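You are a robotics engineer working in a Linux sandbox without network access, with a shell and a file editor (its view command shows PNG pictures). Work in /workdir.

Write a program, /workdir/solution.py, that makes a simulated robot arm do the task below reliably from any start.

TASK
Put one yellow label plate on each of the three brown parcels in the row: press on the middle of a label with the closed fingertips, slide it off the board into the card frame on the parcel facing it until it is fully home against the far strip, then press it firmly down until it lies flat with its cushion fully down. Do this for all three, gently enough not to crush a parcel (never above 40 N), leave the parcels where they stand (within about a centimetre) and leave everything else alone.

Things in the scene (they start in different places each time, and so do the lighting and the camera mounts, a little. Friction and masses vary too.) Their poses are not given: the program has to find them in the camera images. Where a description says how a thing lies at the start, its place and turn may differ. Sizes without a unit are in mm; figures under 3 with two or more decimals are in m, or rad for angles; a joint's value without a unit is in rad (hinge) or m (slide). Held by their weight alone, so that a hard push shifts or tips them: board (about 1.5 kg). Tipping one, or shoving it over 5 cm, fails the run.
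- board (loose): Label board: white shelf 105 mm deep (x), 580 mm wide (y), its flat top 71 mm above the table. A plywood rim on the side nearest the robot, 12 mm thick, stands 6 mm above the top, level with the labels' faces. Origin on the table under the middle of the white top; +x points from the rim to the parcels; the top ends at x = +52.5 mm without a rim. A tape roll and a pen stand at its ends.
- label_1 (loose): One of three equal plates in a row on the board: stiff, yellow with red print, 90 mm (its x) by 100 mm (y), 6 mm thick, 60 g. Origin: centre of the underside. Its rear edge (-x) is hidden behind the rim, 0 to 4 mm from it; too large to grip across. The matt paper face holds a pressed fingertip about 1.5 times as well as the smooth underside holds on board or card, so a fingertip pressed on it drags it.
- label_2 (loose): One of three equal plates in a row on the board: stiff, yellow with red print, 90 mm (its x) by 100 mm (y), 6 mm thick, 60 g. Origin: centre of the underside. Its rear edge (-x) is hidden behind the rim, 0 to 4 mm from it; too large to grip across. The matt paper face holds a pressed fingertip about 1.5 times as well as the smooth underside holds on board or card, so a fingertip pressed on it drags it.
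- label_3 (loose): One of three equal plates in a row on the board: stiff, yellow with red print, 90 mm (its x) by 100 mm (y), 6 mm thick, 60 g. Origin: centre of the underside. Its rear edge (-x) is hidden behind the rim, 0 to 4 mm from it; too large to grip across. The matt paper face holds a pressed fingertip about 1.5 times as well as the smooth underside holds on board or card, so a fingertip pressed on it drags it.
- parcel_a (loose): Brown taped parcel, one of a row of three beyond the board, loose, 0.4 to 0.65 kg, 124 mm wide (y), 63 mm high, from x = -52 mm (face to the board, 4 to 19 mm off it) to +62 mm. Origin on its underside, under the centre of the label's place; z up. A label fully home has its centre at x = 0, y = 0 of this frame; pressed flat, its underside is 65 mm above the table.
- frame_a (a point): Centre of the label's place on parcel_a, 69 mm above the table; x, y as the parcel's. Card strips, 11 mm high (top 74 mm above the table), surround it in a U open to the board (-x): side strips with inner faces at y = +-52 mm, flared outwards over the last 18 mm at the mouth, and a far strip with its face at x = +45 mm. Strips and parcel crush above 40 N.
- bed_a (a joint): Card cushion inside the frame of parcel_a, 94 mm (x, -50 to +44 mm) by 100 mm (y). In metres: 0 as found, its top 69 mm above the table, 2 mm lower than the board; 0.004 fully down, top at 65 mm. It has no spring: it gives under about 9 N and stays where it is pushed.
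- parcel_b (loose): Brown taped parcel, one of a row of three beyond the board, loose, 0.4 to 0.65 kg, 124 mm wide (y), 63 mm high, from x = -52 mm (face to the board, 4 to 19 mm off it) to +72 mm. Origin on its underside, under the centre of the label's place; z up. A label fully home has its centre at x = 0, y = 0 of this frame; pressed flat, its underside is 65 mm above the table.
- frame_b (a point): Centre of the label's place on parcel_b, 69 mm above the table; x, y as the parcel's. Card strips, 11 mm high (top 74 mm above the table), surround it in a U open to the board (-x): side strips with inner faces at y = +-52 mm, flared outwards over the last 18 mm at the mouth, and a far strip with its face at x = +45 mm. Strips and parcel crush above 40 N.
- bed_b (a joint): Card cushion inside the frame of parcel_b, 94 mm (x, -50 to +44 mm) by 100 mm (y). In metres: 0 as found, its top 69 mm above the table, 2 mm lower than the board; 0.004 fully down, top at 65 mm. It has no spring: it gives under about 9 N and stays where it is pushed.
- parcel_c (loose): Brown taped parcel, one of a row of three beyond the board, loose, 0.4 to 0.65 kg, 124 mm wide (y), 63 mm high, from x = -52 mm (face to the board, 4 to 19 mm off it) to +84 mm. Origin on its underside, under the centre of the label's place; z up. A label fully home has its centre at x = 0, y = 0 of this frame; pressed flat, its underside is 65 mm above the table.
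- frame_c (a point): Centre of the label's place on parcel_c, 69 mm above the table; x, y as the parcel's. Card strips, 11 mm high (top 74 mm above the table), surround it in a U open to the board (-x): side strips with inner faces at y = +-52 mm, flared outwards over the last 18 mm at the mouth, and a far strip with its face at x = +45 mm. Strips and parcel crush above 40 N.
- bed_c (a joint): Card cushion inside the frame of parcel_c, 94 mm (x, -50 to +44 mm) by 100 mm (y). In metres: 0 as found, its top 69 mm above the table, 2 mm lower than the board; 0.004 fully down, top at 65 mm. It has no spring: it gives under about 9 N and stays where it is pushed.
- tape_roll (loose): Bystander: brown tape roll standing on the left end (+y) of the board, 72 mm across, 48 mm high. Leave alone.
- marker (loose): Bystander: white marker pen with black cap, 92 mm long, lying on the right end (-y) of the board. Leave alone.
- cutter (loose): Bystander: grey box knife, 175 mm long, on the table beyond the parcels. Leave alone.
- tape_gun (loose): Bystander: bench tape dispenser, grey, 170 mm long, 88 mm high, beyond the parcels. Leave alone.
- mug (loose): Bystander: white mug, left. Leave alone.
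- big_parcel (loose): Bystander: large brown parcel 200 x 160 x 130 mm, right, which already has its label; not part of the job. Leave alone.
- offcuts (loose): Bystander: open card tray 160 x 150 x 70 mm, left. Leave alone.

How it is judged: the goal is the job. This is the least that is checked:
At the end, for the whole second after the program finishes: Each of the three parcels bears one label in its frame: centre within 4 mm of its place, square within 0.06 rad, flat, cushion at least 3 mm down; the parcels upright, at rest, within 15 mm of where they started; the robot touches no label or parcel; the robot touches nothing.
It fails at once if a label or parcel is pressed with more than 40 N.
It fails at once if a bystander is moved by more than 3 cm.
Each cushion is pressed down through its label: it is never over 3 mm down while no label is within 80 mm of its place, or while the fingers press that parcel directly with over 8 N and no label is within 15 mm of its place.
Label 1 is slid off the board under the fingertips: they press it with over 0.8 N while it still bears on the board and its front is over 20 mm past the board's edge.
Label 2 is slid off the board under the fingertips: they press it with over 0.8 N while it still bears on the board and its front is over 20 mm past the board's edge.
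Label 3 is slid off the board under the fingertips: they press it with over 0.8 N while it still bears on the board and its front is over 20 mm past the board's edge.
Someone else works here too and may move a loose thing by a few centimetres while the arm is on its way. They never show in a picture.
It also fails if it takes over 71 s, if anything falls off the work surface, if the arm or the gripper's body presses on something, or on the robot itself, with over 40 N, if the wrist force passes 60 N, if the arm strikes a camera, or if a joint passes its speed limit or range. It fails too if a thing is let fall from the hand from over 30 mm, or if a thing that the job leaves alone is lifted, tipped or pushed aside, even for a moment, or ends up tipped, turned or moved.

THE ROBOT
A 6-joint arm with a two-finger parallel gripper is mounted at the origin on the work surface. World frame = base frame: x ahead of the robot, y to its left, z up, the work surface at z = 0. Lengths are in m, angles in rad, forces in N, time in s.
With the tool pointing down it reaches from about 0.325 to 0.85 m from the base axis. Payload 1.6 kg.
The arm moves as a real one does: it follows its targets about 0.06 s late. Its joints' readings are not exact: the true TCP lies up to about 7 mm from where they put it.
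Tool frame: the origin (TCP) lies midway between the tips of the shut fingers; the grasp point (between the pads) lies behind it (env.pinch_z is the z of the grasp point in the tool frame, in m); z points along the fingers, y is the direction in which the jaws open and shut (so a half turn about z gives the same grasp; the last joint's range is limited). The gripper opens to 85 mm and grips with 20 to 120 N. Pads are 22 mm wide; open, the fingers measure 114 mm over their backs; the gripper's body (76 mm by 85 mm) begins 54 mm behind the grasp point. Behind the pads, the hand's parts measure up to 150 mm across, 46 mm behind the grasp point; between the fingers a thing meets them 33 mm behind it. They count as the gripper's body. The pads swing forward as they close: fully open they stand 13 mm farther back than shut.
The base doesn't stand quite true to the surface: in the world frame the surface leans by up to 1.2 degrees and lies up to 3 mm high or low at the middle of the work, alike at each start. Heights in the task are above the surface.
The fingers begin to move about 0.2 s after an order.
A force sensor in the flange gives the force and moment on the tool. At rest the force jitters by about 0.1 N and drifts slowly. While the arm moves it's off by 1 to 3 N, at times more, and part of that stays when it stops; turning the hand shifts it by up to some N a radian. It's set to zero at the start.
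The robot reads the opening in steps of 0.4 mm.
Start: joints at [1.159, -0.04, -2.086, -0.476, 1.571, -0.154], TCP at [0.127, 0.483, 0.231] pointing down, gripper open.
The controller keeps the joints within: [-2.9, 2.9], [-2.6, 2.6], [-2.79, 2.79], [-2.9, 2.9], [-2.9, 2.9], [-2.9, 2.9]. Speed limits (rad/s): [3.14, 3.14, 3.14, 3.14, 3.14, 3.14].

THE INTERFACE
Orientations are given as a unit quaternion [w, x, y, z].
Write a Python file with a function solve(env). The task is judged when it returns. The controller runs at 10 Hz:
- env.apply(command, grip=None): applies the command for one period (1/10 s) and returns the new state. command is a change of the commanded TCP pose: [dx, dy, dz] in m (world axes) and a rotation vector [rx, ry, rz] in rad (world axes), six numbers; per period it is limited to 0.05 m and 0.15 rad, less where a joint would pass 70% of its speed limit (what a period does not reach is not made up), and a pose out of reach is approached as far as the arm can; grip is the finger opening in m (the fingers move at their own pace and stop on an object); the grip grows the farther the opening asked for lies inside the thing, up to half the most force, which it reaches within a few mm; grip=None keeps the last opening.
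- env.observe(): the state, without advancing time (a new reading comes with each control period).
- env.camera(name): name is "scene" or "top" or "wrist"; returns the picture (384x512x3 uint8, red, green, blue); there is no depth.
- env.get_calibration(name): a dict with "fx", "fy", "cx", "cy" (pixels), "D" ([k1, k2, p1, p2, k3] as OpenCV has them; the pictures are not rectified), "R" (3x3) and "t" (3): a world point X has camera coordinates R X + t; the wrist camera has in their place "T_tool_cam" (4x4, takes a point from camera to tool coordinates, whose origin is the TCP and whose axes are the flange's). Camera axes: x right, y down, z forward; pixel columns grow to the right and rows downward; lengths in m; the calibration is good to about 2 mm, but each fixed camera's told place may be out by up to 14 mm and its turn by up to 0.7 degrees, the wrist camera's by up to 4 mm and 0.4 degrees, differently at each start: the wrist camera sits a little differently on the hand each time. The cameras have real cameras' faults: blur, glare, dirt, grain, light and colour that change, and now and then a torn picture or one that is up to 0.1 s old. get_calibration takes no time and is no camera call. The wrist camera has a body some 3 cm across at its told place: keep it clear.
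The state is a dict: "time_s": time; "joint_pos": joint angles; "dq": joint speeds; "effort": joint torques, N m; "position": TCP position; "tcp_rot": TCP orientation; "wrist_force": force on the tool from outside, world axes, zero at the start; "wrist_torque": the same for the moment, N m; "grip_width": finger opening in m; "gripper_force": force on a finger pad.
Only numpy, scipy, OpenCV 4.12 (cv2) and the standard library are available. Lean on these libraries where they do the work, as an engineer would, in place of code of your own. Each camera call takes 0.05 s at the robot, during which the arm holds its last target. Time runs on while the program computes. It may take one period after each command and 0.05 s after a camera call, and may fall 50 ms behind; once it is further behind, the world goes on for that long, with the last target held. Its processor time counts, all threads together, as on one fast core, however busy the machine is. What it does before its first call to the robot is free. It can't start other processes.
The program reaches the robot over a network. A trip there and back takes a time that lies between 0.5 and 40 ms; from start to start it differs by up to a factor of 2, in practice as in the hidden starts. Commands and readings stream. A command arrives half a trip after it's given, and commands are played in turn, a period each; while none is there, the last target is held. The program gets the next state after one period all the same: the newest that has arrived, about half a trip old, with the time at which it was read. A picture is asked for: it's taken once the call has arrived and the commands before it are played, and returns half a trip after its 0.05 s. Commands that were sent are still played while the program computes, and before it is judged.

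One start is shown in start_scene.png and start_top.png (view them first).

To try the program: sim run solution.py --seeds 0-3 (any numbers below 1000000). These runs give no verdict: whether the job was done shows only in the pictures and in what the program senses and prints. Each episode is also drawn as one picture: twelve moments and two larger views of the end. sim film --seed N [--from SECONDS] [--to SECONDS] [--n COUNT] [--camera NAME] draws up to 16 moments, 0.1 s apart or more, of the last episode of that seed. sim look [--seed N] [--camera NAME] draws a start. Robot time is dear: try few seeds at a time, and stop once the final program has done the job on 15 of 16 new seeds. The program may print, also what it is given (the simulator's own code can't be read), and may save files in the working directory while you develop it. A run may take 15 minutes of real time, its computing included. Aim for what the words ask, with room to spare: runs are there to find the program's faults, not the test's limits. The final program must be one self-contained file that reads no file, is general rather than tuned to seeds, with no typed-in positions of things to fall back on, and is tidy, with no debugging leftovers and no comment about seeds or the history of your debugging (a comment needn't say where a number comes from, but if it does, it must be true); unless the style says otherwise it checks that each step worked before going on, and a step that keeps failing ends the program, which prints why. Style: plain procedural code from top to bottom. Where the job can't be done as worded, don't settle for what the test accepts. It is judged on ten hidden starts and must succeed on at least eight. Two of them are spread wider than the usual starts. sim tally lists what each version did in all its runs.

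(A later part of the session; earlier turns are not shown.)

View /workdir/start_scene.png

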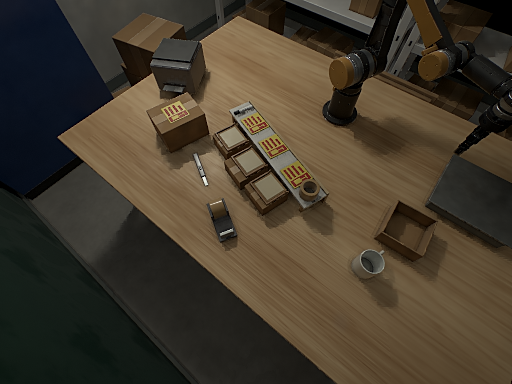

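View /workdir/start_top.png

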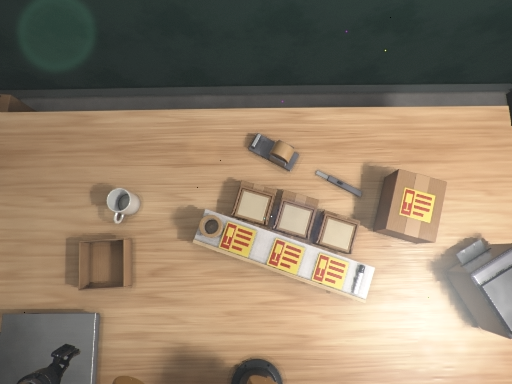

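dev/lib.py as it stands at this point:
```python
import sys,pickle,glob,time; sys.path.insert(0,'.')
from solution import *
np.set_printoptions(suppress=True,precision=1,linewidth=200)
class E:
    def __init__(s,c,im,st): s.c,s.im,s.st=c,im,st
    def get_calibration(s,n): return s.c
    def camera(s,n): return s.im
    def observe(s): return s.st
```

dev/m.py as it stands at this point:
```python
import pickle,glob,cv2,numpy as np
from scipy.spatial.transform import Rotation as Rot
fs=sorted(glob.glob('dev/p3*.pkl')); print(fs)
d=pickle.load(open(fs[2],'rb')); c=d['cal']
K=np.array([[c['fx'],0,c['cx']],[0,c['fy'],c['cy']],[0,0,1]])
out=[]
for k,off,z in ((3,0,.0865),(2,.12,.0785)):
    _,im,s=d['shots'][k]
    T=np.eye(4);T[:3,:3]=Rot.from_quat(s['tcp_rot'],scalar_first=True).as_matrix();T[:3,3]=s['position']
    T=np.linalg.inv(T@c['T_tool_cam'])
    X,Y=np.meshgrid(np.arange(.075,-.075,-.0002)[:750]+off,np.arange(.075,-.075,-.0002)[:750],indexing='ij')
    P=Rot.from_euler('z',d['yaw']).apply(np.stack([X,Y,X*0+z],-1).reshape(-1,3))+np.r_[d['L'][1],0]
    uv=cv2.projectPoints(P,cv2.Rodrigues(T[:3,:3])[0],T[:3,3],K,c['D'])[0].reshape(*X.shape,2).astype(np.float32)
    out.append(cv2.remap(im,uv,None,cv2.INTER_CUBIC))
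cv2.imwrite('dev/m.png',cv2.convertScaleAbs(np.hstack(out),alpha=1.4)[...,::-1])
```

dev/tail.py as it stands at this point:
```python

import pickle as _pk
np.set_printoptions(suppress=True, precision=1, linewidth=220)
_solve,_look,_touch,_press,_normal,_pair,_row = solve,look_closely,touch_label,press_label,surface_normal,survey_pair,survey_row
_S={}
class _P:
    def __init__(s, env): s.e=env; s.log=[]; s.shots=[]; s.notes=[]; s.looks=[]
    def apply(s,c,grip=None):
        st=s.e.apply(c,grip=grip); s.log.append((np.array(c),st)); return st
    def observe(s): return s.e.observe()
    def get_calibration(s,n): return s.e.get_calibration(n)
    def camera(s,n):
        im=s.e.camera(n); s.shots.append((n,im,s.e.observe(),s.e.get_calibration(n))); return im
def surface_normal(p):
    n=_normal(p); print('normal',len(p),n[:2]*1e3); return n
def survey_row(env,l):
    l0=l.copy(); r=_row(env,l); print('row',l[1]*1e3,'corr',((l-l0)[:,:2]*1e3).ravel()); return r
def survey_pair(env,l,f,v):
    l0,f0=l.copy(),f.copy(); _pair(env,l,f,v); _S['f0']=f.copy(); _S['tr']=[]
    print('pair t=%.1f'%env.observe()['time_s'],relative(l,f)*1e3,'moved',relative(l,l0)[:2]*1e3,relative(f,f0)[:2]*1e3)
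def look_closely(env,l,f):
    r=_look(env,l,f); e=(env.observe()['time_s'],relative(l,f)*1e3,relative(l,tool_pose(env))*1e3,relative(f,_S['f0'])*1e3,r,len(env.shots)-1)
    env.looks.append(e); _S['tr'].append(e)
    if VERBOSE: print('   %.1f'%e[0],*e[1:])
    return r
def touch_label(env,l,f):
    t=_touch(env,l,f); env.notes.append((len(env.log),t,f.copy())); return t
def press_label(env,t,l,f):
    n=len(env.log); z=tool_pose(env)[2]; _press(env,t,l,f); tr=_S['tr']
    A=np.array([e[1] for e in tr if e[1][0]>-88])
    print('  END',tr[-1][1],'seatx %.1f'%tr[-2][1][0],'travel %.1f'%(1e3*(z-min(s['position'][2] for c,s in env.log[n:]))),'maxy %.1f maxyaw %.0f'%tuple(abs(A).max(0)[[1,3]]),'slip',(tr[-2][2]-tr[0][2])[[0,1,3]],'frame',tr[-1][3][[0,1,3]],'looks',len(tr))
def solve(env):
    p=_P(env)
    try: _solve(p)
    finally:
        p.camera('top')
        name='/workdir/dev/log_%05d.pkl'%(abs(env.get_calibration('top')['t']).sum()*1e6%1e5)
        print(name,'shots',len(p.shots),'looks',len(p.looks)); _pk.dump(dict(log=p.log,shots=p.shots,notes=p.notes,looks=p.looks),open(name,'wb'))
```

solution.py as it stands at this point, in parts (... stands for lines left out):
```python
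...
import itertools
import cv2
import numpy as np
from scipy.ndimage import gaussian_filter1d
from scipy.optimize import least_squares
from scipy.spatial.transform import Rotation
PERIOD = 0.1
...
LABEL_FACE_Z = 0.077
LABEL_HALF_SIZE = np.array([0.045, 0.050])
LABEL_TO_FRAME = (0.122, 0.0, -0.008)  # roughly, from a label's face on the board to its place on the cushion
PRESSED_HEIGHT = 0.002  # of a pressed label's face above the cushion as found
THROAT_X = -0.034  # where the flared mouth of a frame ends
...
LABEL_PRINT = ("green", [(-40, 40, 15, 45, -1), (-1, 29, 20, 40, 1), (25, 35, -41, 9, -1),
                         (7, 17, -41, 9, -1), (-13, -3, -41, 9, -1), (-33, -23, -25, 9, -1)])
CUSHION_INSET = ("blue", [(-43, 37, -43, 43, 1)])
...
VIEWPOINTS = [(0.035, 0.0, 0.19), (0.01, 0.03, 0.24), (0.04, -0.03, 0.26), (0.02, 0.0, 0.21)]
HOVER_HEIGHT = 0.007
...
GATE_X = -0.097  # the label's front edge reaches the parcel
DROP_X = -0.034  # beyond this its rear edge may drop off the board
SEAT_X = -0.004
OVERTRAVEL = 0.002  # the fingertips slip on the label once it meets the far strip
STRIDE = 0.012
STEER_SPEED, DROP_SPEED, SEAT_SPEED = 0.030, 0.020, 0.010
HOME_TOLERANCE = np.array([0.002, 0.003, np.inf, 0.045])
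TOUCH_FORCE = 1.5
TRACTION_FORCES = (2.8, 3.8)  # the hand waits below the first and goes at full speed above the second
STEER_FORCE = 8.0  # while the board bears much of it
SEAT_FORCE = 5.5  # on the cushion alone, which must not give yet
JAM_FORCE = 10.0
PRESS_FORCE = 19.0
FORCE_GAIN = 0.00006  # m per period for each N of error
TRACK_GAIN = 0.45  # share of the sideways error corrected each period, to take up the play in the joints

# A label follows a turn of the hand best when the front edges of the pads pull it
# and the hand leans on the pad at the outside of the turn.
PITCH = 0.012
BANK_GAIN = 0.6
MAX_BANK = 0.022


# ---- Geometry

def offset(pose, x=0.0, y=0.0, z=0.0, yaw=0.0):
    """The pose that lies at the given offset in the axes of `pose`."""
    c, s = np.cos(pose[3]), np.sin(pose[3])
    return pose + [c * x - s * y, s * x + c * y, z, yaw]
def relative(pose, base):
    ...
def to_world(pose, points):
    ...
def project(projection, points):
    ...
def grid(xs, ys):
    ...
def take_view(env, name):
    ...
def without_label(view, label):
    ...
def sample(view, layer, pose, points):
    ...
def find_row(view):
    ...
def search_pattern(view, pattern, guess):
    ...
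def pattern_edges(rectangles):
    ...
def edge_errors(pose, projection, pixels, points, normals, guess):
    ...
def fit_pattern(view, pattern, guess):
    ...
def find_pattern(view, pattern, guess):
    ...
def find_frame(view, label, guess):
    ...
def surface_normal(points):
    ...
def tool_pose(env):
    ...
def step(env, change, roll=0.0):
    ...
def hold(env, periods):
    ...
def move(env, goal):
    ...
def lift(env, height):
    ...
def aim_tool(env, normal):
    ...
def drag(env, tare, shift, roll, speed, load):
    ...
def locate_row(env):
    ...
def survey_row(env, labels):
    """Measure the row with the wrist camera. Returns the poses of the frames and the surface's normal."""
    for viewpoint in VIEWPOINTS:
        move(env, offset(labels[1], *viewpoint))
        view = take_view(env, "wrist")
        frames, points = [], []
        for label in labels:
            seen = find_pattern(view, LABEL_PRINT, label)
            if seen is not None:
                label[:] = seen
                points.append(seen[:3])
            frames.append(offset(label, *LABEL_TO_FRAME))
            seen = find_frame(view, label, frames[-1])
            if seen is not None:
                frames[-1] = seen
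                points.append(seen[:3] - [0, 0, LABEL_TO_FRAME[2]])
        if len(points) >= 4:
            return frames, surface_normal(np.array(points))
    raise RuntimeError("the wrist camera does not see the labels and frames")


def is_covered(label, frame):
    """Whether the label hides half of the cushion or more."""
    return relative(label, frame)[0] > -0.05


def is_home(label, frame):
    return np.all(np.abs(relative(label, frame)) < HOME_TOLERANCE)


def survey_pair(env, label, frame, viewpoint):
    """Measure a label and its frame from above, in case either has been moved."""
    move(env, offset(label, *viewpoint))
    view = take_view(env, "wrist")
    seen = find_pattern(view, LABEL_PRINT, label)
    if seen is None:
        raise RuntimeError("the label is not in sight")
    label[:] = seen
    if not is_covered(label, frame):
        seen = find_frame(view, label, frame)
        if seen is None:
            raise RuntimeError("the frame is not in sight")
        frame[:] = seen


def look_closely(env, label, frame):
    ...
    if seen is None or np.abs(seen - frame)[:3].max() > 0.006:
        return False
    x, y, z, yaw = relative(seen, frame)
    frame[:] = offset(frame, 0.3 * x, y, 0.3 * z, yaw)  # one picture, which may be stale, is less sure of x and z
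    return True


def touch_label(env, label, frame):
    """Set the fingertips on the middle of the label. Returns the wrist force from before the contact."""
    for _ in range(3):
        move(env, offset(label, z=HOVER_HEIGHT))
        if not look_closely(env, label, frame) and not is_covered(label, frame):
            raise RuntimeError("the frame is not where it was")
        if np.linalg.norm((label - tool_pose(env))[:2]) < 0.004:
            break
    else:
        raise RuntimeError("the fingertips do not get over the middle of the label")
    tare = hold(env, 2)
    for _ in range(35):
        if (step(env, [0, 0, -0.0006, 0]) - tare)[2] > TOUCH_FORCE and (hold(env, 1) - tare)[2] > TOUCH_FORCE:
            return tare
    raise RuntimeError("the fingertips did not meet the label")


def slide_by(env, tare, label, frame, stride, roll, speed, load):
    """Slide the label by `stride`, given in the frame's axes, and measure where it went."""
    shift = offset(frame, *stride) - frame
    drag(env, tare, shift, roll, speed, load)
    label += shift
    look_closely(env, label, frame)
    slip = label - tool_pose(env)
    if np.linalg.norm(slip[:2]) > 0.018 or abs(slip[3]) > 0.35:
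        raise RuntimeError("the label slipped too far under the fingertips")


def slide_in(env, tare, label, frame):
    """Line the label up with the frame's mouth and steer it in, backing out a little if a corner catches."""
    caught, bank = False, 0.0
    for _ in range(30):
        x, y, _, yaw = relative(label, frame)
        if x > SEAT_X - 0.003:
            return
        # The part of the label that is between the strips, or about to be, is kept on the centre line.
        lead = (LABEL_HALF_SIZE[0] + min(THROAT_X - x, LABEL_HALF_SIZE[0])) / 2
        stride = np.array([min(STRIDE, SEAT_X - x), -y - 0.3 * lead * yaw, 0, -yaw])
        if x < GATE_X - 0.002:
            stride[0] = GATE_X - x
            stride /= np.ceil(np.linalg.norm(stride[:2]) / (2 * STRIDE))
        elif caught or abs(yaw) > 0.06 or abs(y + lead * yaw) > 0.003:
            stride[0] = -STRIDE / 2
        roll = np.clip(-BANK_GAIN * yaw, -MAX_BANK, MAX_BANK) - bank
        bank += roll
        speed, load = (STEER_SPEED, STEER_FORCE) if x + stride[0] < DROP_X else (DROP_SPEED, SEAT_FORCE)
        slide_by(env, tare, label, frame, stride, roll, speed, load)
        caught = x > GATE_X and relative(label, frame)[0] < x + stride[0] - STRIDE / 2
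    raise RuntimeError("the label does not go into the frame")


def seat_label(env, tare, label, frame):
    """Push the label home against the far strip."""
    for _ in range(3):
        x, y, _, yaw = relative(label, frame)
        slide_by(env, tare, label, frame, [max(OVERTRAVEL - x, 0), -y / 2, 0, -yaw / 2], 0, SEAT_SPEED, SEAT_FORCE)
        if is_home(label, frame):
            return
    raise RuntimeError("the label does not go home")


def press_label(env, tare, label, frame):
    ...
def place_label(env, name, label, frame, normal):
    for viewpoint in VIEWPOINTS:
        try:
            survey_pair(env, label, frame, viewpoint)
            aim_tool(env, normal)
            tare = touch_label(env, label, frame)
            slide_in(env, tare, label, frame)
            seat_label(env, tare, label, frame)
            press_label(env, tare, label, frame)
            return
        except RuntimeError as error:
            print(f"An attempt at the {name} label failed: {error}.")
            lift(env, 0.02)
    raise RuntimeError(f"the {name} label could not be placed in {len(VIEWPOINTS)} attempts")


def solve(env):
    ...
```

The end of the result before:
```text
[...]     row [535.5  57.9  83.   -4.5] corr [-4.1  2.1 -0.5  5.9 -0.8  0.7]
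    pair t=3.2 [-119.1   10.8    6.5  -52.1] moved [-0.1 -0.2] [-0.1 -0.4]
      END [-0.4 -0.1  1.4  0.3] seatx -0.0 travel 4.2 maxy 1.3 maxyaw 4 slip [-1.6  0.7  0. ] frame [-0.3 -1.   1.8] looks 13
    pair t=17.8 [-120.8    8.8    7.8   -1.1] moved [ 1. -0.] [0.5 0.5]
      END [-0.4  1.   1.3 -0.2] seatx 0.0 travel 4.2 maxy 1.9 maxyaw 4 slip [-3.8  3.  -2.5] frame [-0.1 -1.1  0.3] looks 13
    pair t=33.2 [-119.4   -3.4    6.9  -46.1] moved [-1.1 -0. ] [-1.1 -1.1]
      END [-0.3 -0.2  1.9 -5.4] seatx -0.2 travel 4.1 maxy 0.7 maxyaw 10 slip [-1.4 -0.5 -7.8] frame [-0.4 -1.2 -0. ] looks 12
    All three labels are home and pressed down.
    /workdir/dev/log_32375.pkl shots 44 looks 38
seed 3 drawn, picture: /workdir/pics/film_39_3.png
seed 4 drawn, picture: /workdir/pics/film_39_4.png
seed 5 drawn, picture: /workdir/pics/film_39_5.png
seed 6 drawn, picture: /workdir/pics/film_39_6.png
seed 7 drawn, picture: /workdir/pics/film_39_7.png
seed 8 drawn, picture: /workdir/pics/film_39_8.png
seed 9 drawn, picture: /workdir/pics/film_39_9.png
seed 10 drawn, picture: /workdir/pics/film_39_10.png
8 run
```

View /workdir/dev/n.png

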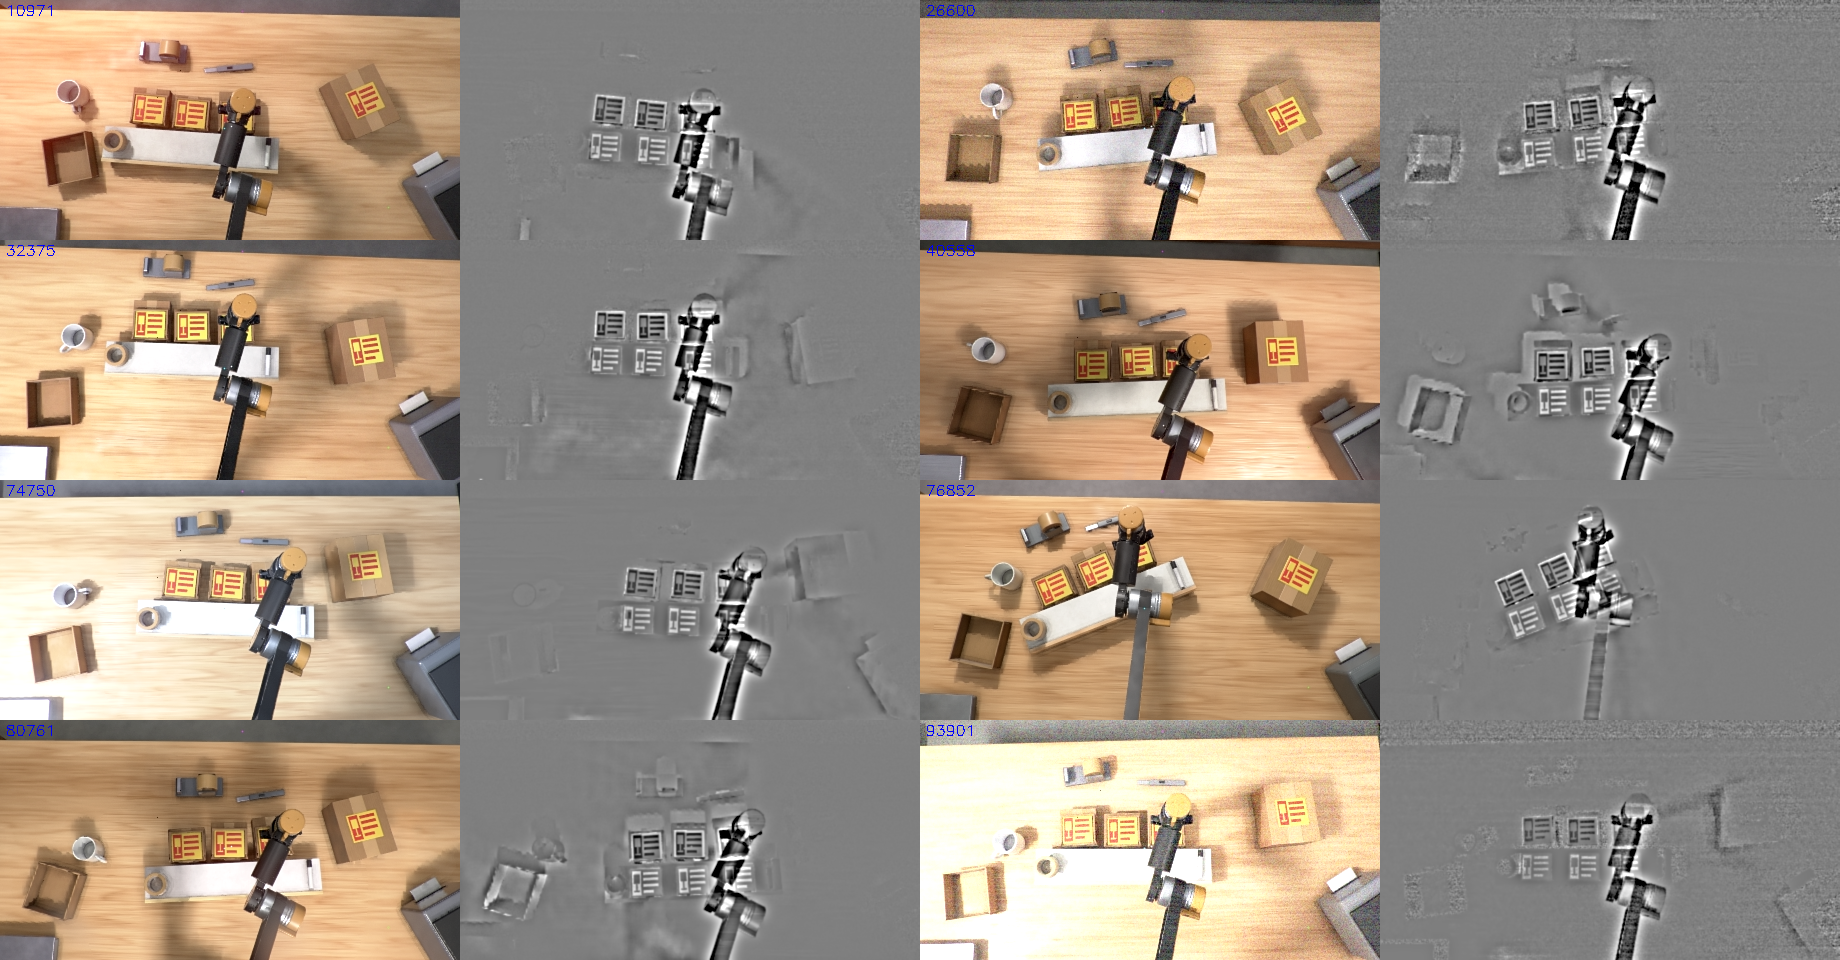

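```bash
cd /workdir; cat > dev/roll.py <<'E'
from lib import *
T=[]
for f in sys.argv[1:]:
    d=pickle.load(open(f,'rb')); i0,_,fr=d['notes'][1]; t0=d['log'][i0][1]['time_s']
    k=max(i for i,s in enumerate(d['shots']) if s[2]['time_s']<t0 and s[2]['position'][2]>.2); n,im,st,c=d['shots'][k]
    v=take_view(E(c,im,st),'wrist'); l=find_pattern(v,LABEL_PRINT,offset(fr,-.122,0,.008))
    P=grid(np.arange(-.06,.06,.0005),np.arange(.04,.16,.0005)); r=sample(v,'image',offset(l,z=.042),P); g=cv2.GaussianBlur(np.log(r.astype(np.float32)+20),(0,0),1.5)
    gx,gy=cv2.Sobel(g,-1,1,0),cv2.Sobel(g,-1,0,1); a=np.linspace(0,2*np.pi,90); best=(0,)
    for u in range(78,162):
        for w in range(90,162):
            X=np.round(u+72*np.cos(a)).astype(int);Y=np.round(w+72*np.sin(a)).astype(int)
            best=max(best,(np.sqrt(np.abs(gx[Y,X]*np.cos(a)[:,None]+gy[Y,X]*np.sin(a)[:,None]).sum(1)).sum(),u,w))
    roll=offset(l,*P[best[2],best[1]]); r=r.copy(); cv2.circle(r,best[1:],72,(255,0,0),1); T.append(r)
    cl=[]
    for e in d['looks']:
        if t0-3<e[0]<t0+5:
            q=relative(roll,offset(fr,*(e[1]/1e3)))[:2]; cl.append(np.linalg.norm(np.maximum(abs(q)-LABEL_HALF_SIZE,0))*1e3-36)
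    print(f,'roll/label',relative(roll,l)[:2]*1e3,'label/frame',relative(l,fr)*1e3,'clearance',np.array(cl[:7]))
while len(T)%4:T.append(T[0]*0)
cv2.imwrite('dev/n.png',np.vstack([np.hstack(T[i:i+4]) for i in range(0,len(T),4)])[...,::-1])
E
python3 dev/roll.py dev/log_*.pkl; python3 - <<'E'
import sys; sys.path.insert(0,'dev')
from lib import *
for f,a,b in (('26600',20,34),('32375',19,32),('10971',4,17)):
  for e in pickle.load(open('dev/log_%s.pkl'%f,'rb'))['looks']:
    if a<e[0]<b: print(f,round(e[0],1),*e[1:3])
E
```

View /workdir/dev/n.png

```text
dev/log_10971.pkl roll/label [10.5 96.5] label/frame [-124.8   -1.5    9.2   34. ] clearance [11.  10.1  9.4  9.3  9.3 10.4 15.1]
dev/log_26600.pkl roll/label [ 5.  90.5] label/frame [-123.7    9.2    9.3    8.7] clearance [ 4.5  8.1 14.  14.1 13.7 15.4 19.9]
dev/log_32375.pkl roll/label [ 9. 93.] label/frame [-120.8    9.     8.1   -1.6] clearance [ 7.2 10.1 16.  16.3 16.  15.9 18.7]
dev/log_40558.pkl roll/label [ 3.5 80. ] label/frame [-117.9   -3.9    7.2    9.8] clearance [ -6.4  -9.4 -10.3 -10.1  -8.5  -2.4   6. ]
dev/log_74750.pkl roll/label [ 4.5 81.5] label/frame [-122.9   -1.8    9.3   58.4] clearance [-5.  -5.5 -5.5 -6.3 -5.8 -1.7  5.9]
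dev/log_76852.pkl roll/label [  7.5 100.5] label/frame [-118.5    5.4    8.1  -59.5] clearance [14.  17.9 20.2 19.7 19.  19.7 23.4]
dev/log_80761.pkl roll/label [-2. 93.] label/frame [-121.     7.6    8.1  -17.8] clearance [ 7.   9.6 14.5 15.6 15.  16.5 21.4]
dev/log_93901.pkl roll/label [ 6.  83.5] label/frame [-124.7    8.5    8.1  -52.5] clearance [-2.9 -0.3  5.3  6.3  4.8  6.2 10.4]
26600 20.5 [-123.9    9.2    8.7    8.4] [-0.9  1.2 -8.1  1.6]
26600 23.5 [-111.7    5.8    8.7    7. ] [-0.2  0.2  3.7 -0.2]
26600 24.2 [-97.   -0.2   8.7  -0.1] [-0.3  0.2  3.7 -0.7]
26600 24.8 [-85.   -0.3   8.6  -0. ] [-0.3  0.2  3.7 -0.4]
26600 25.3 [-73.1   0.1   8.4   0.2] [-0.3  0.1  3.7 -0.2]
26600 25.9 [-60.8   0.2   8.2  -1.6] [-0.   0.1  3.5 -1.5]
26600 26.4 [-49.    0.1   7.9   1.8] [-0.1  0.1  3.6  0.2]
26600 27.0 [-37.    0.2   7.7   2.7] [-0.1  0.1  3.6  0.9]
26600 27.7 [-25.3   0.    7.4  -0.2] [-0.2  0.2  3.5  0.8]
26600 29.1 [-15.1   3.    6.3  -1.5] [-3.5  3.2  3.6  4.6]
26600 29.8 [-7.6 -0.3  6.1  2.3] [-5.4  1.9  3.6  2.2]
26600 30.2 [-4.2 -1.7  6.2  2.5] [-5.4  1.8  3.6  6.2]
26600 31.0 [ 0.2 -1.6  6.1 -0.1] [-7.   1.7  3.6  6.4]
26600 33.6 [-0.2 -1.6  2.2  1.2] [ -8.6   0.9 -12.5   8.3]
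32375 19.3 [-121.3    8.8    7.4   -1.3] [-1.1 -0.1 -8.4  0.1]
32375 21.5 [-110.9    5.9    7.6    3.7] [-0.6 -0.5 -1.2  1. ]
32375 22.1 [-97.2  -0.    7.6   0.1] [-0.6 -0.6 -1.2  0.6]
32375 22.7 [-85.1  -0.4   7.5  -2.1] [-0.6 -0.6 -1.3 -0.9]
32375 23.2 [-73.1   0.    7.4   0.3] [-0.6 -0.6 -1.3 -0.7]
32375 23.8 [-61.2   0.4   7.5   0.4] [-0.6 -0.6 -1.3 -0.4]
32375 24.3 [-49.1   0.    6.9  -4.2] [-0.6 -0.6 -1.7 -4.2]
32375 24.9 [-37.1  -0.    6.7  -1.4] [-0.6 -0.7 -1.6 -5.2]
32375 25.6 [-25.4   0.2   6.5   2.5] [-0.6 -0.6 -1.6 -3.4]
32375 27.0 [-13.7   0.4   5.5   1.5] [-3.3  2.7 -1.3  3.2]
32375 27.6 [-5.2  1.9  5.5 -0.6] [-3.3  2.7 -1.3 -0.9]
32375 28.6 [ 0.   1.2  5.4 -1.3] [-5.   2.9 -1.3 -2.4]
32375 31.3 [-0.4  1.   1.3 -0.2] [ -6.9   5.8 -16.4   1.8]
10971 4.7 [-116.8  -16.4    8.3   23.8] [ 0.1 -0.7 -7.  -3.8]
10971 7.3 [-107.1   -8.9    8.3    9. ] [ 0.4 -1.   2.4 -7.7]
10971 7.9 [-97.2  -0.3   8.1   0.1] [ 0.4 -1.   2.3 -7.1]
10971 8.5 [-85.9   1.8   8.    3.8] [ 0.5 -1.   2.3 -6.8]
10971 9.0 [-74.    0.    7.9  -0.3] [ 0.4 -1.   2.3 -7.2]
10971 9.6 [-62.   -0.    8.   -0.7] [ 0.5 -1.   2.3 -7.1]
10971 10.1 [-49.9  -0.    7.5  -1. ] [ 0.6 -1.1  2.1 -8.3]
10971 10.7 [-38.    0.    7.3  -0.6] [ 0.6 -1.1  2.1 -9.4]
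10971 11.4 [-26.3   0.1   7.   -0.3] [ 0.5 -1.1  2.1 -9.8]
10971 12.2 [-14.1  -0.3   6.7  -4.4] [  0.6  -1.1   2.1 -13.9]
10971 13.4 [-3.7  1.6  5.8  5.7] [-0.5  0.4  2.3 -4.3]
10971 14.2 [-0.1  1.8  5.7 -1. ] [ -1.7   0.3   2.2 -11.1]
10971 16.6 [-0.2  1.8  1.7 -1.1] [ -3.1   1.9 -14.   -9. ]
```

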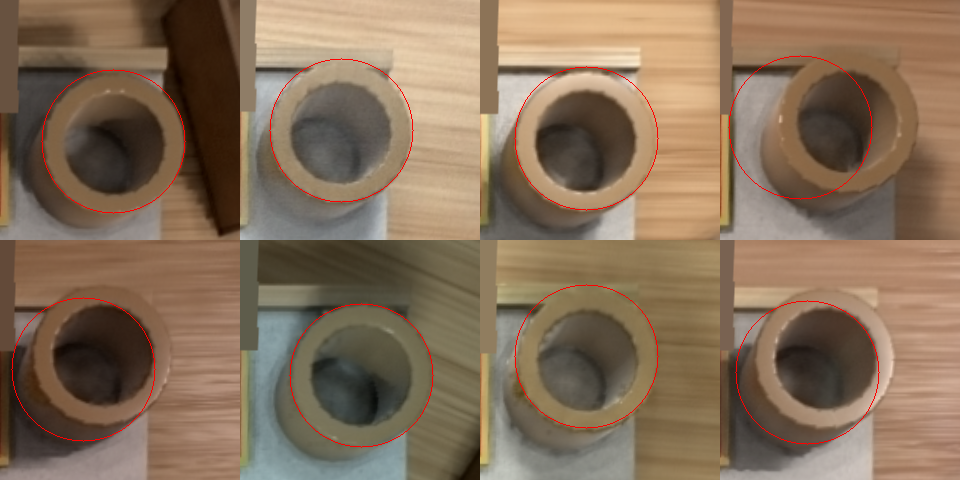

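```bash
cd /workdir; python3 - <<'E'
s=open('solution.py').read()
def rep(a,b):
    global s
    assert s.count(a)==1,a
    s=s.replace(a,b)
rep('''def touch_label(env, label, frame):
    """Set the fingertips on the middle of the label. Returns the wrist force from before the contact."""
    for _ in range(3):
        move(env, offset(label, z=HOVER_HEIGHT))
        if not look_closely(env, label, frame) and not is_covered(label, frame):
            raise RuntimeError("the frame is not where it was")
        if np.linalg.norm((label - tool_pose(env))[:2]) < 0.004:
            break
    else:
        raise RuntimeError("the fingertips do not get over the middle of the label")
''','''def confirm_frame(env, label, frame):
    """Check that nobody has moved the frame, unless the label has entered it already."""
    if relative(label, frame)[0] < GATE_X + 0.003 and not any(look_closely(env, label, frame) for _ in range(3)):
        raise RuntimeError("the frame is not where it was")


def hover_over(env, label, frame):
    """Bring the fingertips just above the middle of the label."""
    for _ in range(3):
        move(env, offset(label, z=HOVER_HEIGHT))
        look_closely(env, label, frame)
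        if np.linalg.norm((label - tool_pose(env))[:2]) < 0.004:
            return
    raise RuntimeError("the fingertips do not get over the middle of the label")


def touch_label(env):
    """Lower the fingertips onto the label. Returns the wrist force from before the contact."""
''')
a=s.index("def slide_by"); b=s.index("def seat_label")
s=s[:a]+'''def slide_by(env, tare, label, frame, stride, roll, speed, load):
    """Slide the label by `stride`, given in the frame's axes, and measure where it went."""
    shift = offset(frame, *stride) - frame
    drag(env, tare, shift, roll, speed, load)
    label += shift
    look_closely(env, label, frame)
    slip = label - tool_pose(env)
    if np.linalg.norm(slip[:2]) > 0.018 or abs(slip[3]) > 0.35:
        raise RuntimeError("the label slipped too far under the fingertips")


def slide_in(env, tare, label, frame, wary):
    """Line the label up with the frame's mouth and steer it in, backing out a little if a corner catches."""
    caught, bank = False, 0.0
    for _ in range(20):
        if wary:
            confirm_frame(env, label, frame)
        x, y, _, yaw = relative(label, frame)
        if x > SEAT_X - 0.003:
            return
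        # The part of the label that is between the strips, or about to be, is kept on the centre line.
        lead = (LABEL_HALF_SIZE[0] + min(THROAT_X - x, LABEL_HALF_SIZE[0])) / 2
        stride = np.array([min(STRIDE, SEAT_X - x), -y - TURN_SLIP * lead * yaw, 0, -yaw])
        if x < GATE_X - 0.002:
            stride[0] = GATE_X - x
            stride /= np.ceil(np.linalg.norm(stride[:2]) / (2 * STRIDE))
        elif caught or abs(yaw) > 0.06 or (x < DROP_X and abs(y + lead * yaw) > 0.003):
            stride[0] = -STRIDE / 2
        roll = np.clip(-BANK_GAIN * yaw, -MAX_BANK, MAX_BANK) - bank
        bank += roll
        speed, load = (STEER_SPEED, STEER_FORCE) if x + stride[0] < DROP_X else (DROP_SPEED, SEAT_FORCE)
        slide_by(env, tare, label, frame, stride, roll, speed, load)
        caught = x > GATE_X and relative(label, frame)[0] < x + stride[0] - 0.75 * STRIDE
    raise RuntimeError("the label does not go into the frame")


'''+s[b:]
rep("MAX_BANK = 0.022\n","MAX_BANK = 0.022\nTURN_SLIP = 0.3  # allowance for the share of a turn that the label does not follow\n")
rep('''    for viewpoint in VIEWPOINTS:
        try:''','''    """Do the job for one label, starting again from a new viewpoint if a step fails."""
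    for attempt, viewpoint in enumerate(VIEWPOINTS):
        # Glare or dirt can hide a frame from close by, so after one alarm the view from above is trusted.
        wary = attempt == 0
        try:''')
rep('''            tare = touch_label(env, label, frame)
            slide_in(env, tare, label, frame)''','''            hover_over(env, label, frame)
            tare = touch_label(env)
            slide_in(env, tare, label, frame, wary)''')
rep('''def is_covered(label, frame):
    """Whether the label hides half of the cushion or more."""
    return relative(label, frame)[0] > -0.05


''','')
rep("    if not is_covered(label, frame):\n","    if relative(label, frame)[0] < -0.05:  # farther in, the label hides too much of the cushion\n")
open('solution.py','w').write(s)
t=open('dev/tail.py').read()
t=t.replace('''def touch_label(env,l,f):
    t=_touch(env,l,f); env.notes.append((len(env.log),t,f.copy())); return t''','''def touch_label(env):
    t=_touch(env); env.notes.append((len(env.log),t,_S['f0'])); return t''')
open('dev/tail.py','w').write(t)
E
cat > dev/inject.py <<'E'

_pair2,_slide2,_loc2=survey_pair,slide_by,locate_row
_N={'pair':0,'done':set()}
def _once(k):
    if k in _N['done']: return False
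    _N['done'].add(k); print('INJECT',k); return True
def locate_row(env):
    r=_loc2(env)
    if MODE==0: r+=[.045,-.03,0,0]
    if MODE==1: r+=[-.04,.04,0,0]
    return r
def survey_pair(env,l,f,v):
    _pair2(env,l,f,v); _N['pair']+=1
    if MODE==0 and _N['pair']==1 and _once('both moved'): l+=[.02,.02,0,0]; f+=[.02,.02,0,0]
    if MODE==0 and _N['pair']==3 and _once('label moved'): l+=[0,-.03,0,0]
    if MODE==0 and _N['pair']==4 and _once('frame moved'): f+=[0,.025,0,0]
def slide_by(env,t,l,f,s,*a):
    x=relative(l,f)[0]
    if MODE==2 and -.09<x and _once('catch'): s=np.array(s)+[.006,.006,0,0]
    _slide2(env,t,l,f,s,*a); x=relative(l,f)[0]
    if MODE==1 and -.066<x and _once('abort at edge'): raise RuntimeError('injected')
    if MODE==1 and -.03<x and _once('abort inside'): raise RuntimeError('injected')
E
for m in 0 1 2; do (cat solution.py; echo "VERBOSE=$((m/2));MODE=$m"; cat dev/tail.py dev/inject.py) > dev/inj$m.py; sim run dev/inj$m.py --seeds $((11+m)) | head -40; done
```

```text
seed 11: ran (59.77 s, 0.29 s of it while the program computed)
  peaks (forces smoothed over 0.04 s; joint_speed as a share of its limit): {'wrist_N': 20.65, 'joint_speed': 0.38}
  printed:
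    normal 6 [-0.8 23.8]
    row [489.2 -41.1  83.3 168.6] corr [-40.1  28.3 -43.8  40.9 -40.2  48.8]
    pair t=3.9 [-124.3    6.3    9.3   -1.2] moved [ 0.6 -0.9] [-0.1 -1. ]
    INJECT both moved
    An attempt at the middle label failed: the label is not under the fingers.
    pair t=7.9 [-124.4    6.1    8.     3.1] moved [-22.9 -15.9] [-22.7 -15.5]
      END [-0.2  0.3  2.1  1.6] seatx 0.3 travel 4.2 maxy 1.4 maxyaw 5 slip [-3.9 -1.3  0.6] frame [ 0.   1.  -3.1] looks 13
    pair t=23.2 [-120.    -4.5    8.4   -3.2] moved [1.2 0.2] [1.2 0.2]
    INJECT label moved
      END [-0.3 -0.2  1.9 -0.4] seatx 0.4 travel 4.2 maxy 0.3 maxyaw 3 slip [ -7.7 -31.   -8. ] frame [-0.   0.9 -1.8] looks 15
    pair t=38.7 [-122.7   13.3    8.3  -48.7] moved [-0.9 -0.6] [-0.7 -0.9]
    INJECT frame moved
    An attempt at the right label failed: the frame is not where it was.
    pair t=44.0 [-123.1   14.     7.7  -51.5] moved [-0.7 -0.6] [ -5.  -24.4]
      END [ 0.   0.7  1.7 -0.2] seatx 0.3 travel 4.2 maxy 0.7 maxyaw 5 slip [-3.2 -0.8 -4. ] frame [ 0.1  0.8 -5.1] looks 13
    All three labels are home and pressed down.
    /workdir/dev/log_86430.pkl shots 57 looks 45
seed 11 drawn, picture: /workdir/pics/film_40_11.png
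1 run
seed 12: ran (39.78 s, 0.22 s of it while the program computed)
  peaks (forces smoothed over 0.04 s; joint_speed as a share of its limit): {'wrist_N': 13.83, 'joint_speed': 0.29}
  printed:
    normal 4 [-6.6 10.8]
    row [483.8  93.1  86.9 -88.8] corr [ 42.6 -46.6  43.8 -42.9  44.9 -47.1]
    pair t=3.6 [-122.3    7.7    8.2  -47. ] moved [-0.  -0.3] [-0.2 -0.3]
    INJECT abort at edge
    An attempt at the middle label failed: injected.
    pair t=12.5 [-75.2   0.7   7.4   2.7] moved [-0.3  1.1] [14.   0.9]
    INJECT abort inside
    An attempt at the middle label failed: injected.
    pair t=22.4 [-21.8   1.1   3.5  -1.1] moved [-0.8  0.2] [0. 0.]
    An attempt at the middle label failed: the label slipped too far under the fingertips.
    pair t=30.6 [-14.8   0.9   3.4   3.4] moved [-0.4  1. ] [0. 0.]
    An attempt at the middle label failed: the label is not under the fingers.
    Stopped: the middle label could not be placed in 4 attempts.
    /workdir/dev/log_91424.pkl shots 34 looks 24
seed 12 drawn, picture: /workdir/pics/film_41_12.png
1 run
seed 13: ran (51.32 s, 0.19 s of it while the program computed)
  peaks (forces smoothed over 0.04 s; joint_speed as a share of its limit): {'wrist_N': 21.5, 'joint_speed': 0.34}
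  printed:
    normal 6 [-4.6 24.6]
    row [ 536.9    9.1   87.  -320.3] corr [-12.5 -12.2 -11.1 -10.9  -8.1  -8. ]
    pair t=3.5 [-119.2    6.5    5.3    5.7] moved [-0.2 -0.1] [-0.  -0.2]
       5.0 [-119.5    6.5    7.     5.7] [-1.4 -0.4 -6.4 -0.5] [-0.3  0.6 -0.2 -0.2] True 3
       6.8 [-119.1    6.5    7.1    5.6] [-1.2 -0.6  2.6 -0.4] [-0.5  0.6 -0.3  0.2] True 4
       7.9 [-99.    0.5   7.3   4.3] [-1.2 -0.6  2.7 -1.5] [-0.6  0.4 -0.4 -1.6] True 5
       8.0 [-98.9   0.5   7.4   4.5] [-1.2 -0.6  2.7 -1.4] [-0.7  0.4 -0.5 -1.8] True 6
       8.5 [-86.8  -0.2   7.4  -0.1] [-1.3 -0.6  2.7 -1.3] [-0.7  0.4 -0.5 -1.8] False 7
    INJECT catch
       9.4 [-72.3   2.6   7.2  -9.4] [-4.8 -3.1  2.6 -7.3] [-0.7  0.4 -0.5 -1.8] False 8
       9.9 [-63.    1.9   7.2 -17.8] [ -5.9  -3.5   2.5 -28.5] [-0.7  0.2 -0.6 -3.5] True 9
       10.5 [-51.   -0.4   6.6  -7.2] [ -5.8  -3.6   2.3 -35.8] [-0.8  0.4 -0.8 -4.1] True 10
       11.0 [-39.1   0.1   6.4   2.2] [ -5.8  -3.5   2.4 -34.4] [-0.8  0.3 -0.8 -4.8] True 11
       11.8 [-27.4  -0.1   6.3   3.4] [ -5.9  -3.5   2.4 -32.9] [-0.8  0.4 -0.9 -6. ] True 12
       12.5 [-16.   -0.5   5.3   0.8] [ -6.5  -2.8   2.5 -31. ] [-0.8  0.4 -0.9 -6. ] False 13
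       13.7 [-3.1  1.2  5.3 -3.3] [ -7.5  -1.4   2.5 -32.7] [-0.8  0.4 -0.9 -6. ] False 14
       14.4 [-0.1  1.6  5.2 -3.5] [ -8.9  -1.    2.5 -35.8] [-0.8  0.4 -0.9 -6. ] False 15
       17.1 [-0.3  1.5  1.2 -3.6] [ -9.9   0.2 -13.2 -34.8] [-0.8  0.4 -0.9 -6. ] False 16
      END [-0.3  1.5  1.2 -3.6] seatx -0.1 travel 4.2 maxy 2.6 maxyaw 18 slip [ -7.5  -0.6 -35.3] frame [-0.8  0.4 -6. ] looks 14
    pair t=18.7 [-124.    -6.5    8.5  -11.1] moved [ 0.8 -0.3] [ 0.3 -0.7]
       20.3 [-124.9   -6.4    8.4  -11. ] [-1.3 -0.2 -7.8 -0.3] [-0.4  1.  -0.   0.6] True 18
       22.3 [-124.4   -6.3    8.4  -11.7] [-1.  -0.2  2.6 -1.2] [-0.6  1.   0.   0.6] True 19
       23.0 [-112.    -2.8    8.3   -2.5] [-1.  -0.2  2.6 -2. ] [-0.8  0.9  0.   0.2] True 20
       23.0 [-111.9   -2.8    8.3   -2.4] [-1.  -0.2  2.6 -2.2] [-0.9  0.9  0.  -0. ] True 21
       23.7 [-96.9  -0.1   8.2   2.2] [-1.  -0.2  2.6 -0.7] [-1.   0.8  0.  -1.1] True 22
       23.7 [-96.9  -0.    8.2   2. ] [-1.  -0.2  2.6 -0.8] [-1.   0.8  0.  -1.1] True 23
       24.3 [-84.9   0.    8.1   0.4] [-1.  -0.2  2.6 -0.7] [-1.   0.8  0.  -1.1] False 24
       24.8 [-72.8  -0.2   8.   -0. ] [-1.  -0.2  2.6 -0.7] [-1.   0.8  0.  -1.1] False 25
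       25.4 [-60.5   0.2   7.8  -2.3] [-0.8 -0.3  2.4 -0.3] [-1.1  0.6 -0.   1.5] True 26
       25.9 [-48.5  -0.1   7.5   0.5] [-0.9 -0.2  2.4 -0.4] [-1.2  0.5 -0.1  0.8] True 27
       26.5 [-36.6   0.3   7.2   1. ] [-0.9 -0.2  2.4  0. ] [-1.2  0.5 -0.2  0.5] True 28
       27.2 [-24.8  -0.    7.1   1.5] [-0.9 -0.2  2.4  0.9] [-1.3  0.4 -0.2 -0.3] True 29
       28.7 [-19.6  -0.1   6.1  -0.6] [-10.6   0.1   2.5   3.5] [-1.3  0.4 -0.3 -0.9] True 30
       29.4 [-8.  -0.   6.  -1.2] [-10.7   0.1   2.5   2.2] [-1.3  0.4 -0.3 -0.9] False 31
       29.8 [-4. -0.  6. -0.] [-10.7   0.1   2.5   2.2] [-1.3  0.4 -0.3 -0.9] False 32
       30.5 [ 0.1 -0.   5.9 -0.4] [-12.5   0.1   2.5   1.7] [-1.3  0.4 -0.3 -0.9] False 33
       33.3 [-0.4 -0.2  1.9 -2.8] [-14.    1.2 -12.2   0.3] [-1.3  0.4 -0.3 -0.9] False 34
```

```bash
cd /workdir; python3 - <<'E'
import sys,os; sys.path.insert(0,'dev')
from lib import *
f=max(glob.glob('dev/log_*.pkl'),key=os.path.getmtime); d=pickle.load(open(f,'rb')); i0,tare,fr=d['notes'][1]
for c,s in d['log']:
    if 21.3<s['time_s']<22.1 or 27<s['time_s']<29.2: print('%.1f'%s['time_s'],relative(np.r_[c[:3],0],np.r_[0,0,0,fr[3]])[:3]*1e3,relative(np.r_[s['position'],0],fr)[:3]*1e3,relative(np.r_[s['wrist_force']-tare,0],np.r_[0,0,0,fr[3]])[:3])
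B=[]
for f in glob.glob('dev/log_*.pkl'):
    d=pickle.load(open(f,'rb'))
    for i0,tare,fr in d['notes']:
        F=np.array([s['wrist_force'][2]-tare[2] for c,s in d['log']]); B.append((F[i0-9:i0-3].mean(),F[i0+30:i0+80].min()))
print(np.array(B).T)
E
```

```text
21.4 [ 0.   0.  -0.6] [-124.3   -5.4   10.4] [-0.4 -0.   0.1]
21.5 [ 0.   0.  -0.6] [-124.3   -5.4    9.8] [-0.3  0.4 -0.1]
21.6 [ 0.   0.  -0.6] [-124.3   -5.4    9.2] [-0.3  0.1 -0. ]
21.7 [ 0.   0.  -0.6] [-124.3   -5.4    8.6] [-0.4  0.3 -0. ]
21.8 [ 0.   0.  -0.6] [-124.3   -5.4    8. ] [-0.2 -0.2  0.3]
21.9 [ 0.   0.  -0.6] [-124.3   -5.4    7.4] [ 0.   0.1 -0.1]
22.0 [ 0.   0.  -0.6] [-124.3   -5.4    6.8] [-0.1 -0.   0.3]
22.1 [ 0.   0.  -0.6] [-124.3   -5.4    6.2] [-0.2  0.3  0. ]
27.1 [ 2. -0.  0.] [-26.1   0.6   4.4] [-3.5  0.2  5.9]
27.2 [0. 0. 0.] [-25.1   0.6   4.4] [-3.1  0.3  5.5]
27.3 [2. 0. 0.] [-24.1   0.6   4.4] [-3.2  0.3  5.8]
27.4 [ 2. -0.  0.] [-22.2   0.6   4.4] [-3.   0.1  5.4]
27.5 [ 2. -0. -0.] [-20.1   0.5   4.3] [-1.2  0.5  2. ]
27.6 [ 0.   0.  -0.2] [-19.   -0.8   3.4] [-0.5  0.3  0. ]
27.7 [ 0.   0.  -0.3] [-18.3  -1.4   3.4] [-1.2  0.7  1.3]
27.8 [ 0.   0.  -0.3] [-18.   -1.6   3.4] [-1.1  1.   1.5]
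27.9 [ 0.   0.  -0.2] [-17.7  -2.    3.4] [-1.8  1.1  2.2]
28.0 [ 0.   0.  -0.2] [-17.5  -2.1   3.3] [-2.2  1.5  3.3]
28.1 [ 1.   0.6 -0.1] [-16.7  -2.    3.3] [-2.8 -0.2  2.9]
28.2 [ 0.2  0.1 -0.2] [-15.8  -1.9   3.3] [-3.1 -0.6  4. ]
28.3 [ 2.   1.1 -0.1] [-14.5  -1.4   3.3] [-3.2 -1.2  4.4]
28.4 [ 2.   0.9 -0.1] [-12.3  -0.6   3.3] [-3.7 -1.5  5. ]
28.5 [ 0.8  0.5 -0. ] [-10.8  -0.    3.3] [-4.  -1.   5.5]
28.6 [-0.   0.3  0. ] [-10.4   0.2   3.3] [-3.7 -1.1  5.5]
28.8 [2. 0. 0.] [-9.4  0.6  3.2] [-3.  -1.   4.4]
28.9 [ 2.  -0.1 -0.1] [-7.6  0.9  3.2] [-3.7 -0.1  4.9]
29.0 [ 2.  -0.3 -0. ] [-5.7  0.9  3.2] [-3.4  0.5  4.6]
29.1 [ 2.  -0.3 -0.1] [-3.7  0.7  3.2] [-3.2  0.7  5.2]
29.2 [ 2.  -0.2 -0. ] [-1.7  0.4  3.2] [-3.7  0.6  4.7]
[[ 0.  -0.  -0.  -0.4 -0.  -0.2 -0.1 -0.  -0.2  0.4  0.2 -0.1  0.5  0.1  0.  -0.   0.1  0.   0.   0.3  0.2  0.  -0.2 -0.3 -0.1 -0.1  0.2  0.  -0.  -0.3  0.1  0.1  0.2 -0.   0.2]
 [-1.8 -1.4 -1.2 -1.9 -0.3 -0.7 -0.4 -0.4 -0.5 -0.4  0.4  0.1 -0.2 -0.  -0.  -0.4  0.  -0.4 -0.  -0.5  0.2  0.  -0.2  1.1  0.2  0.7 -0.2 -0.5 -0.7 -0.4 -0.  -0.7 -0.1  0.1 -0.2]]
```

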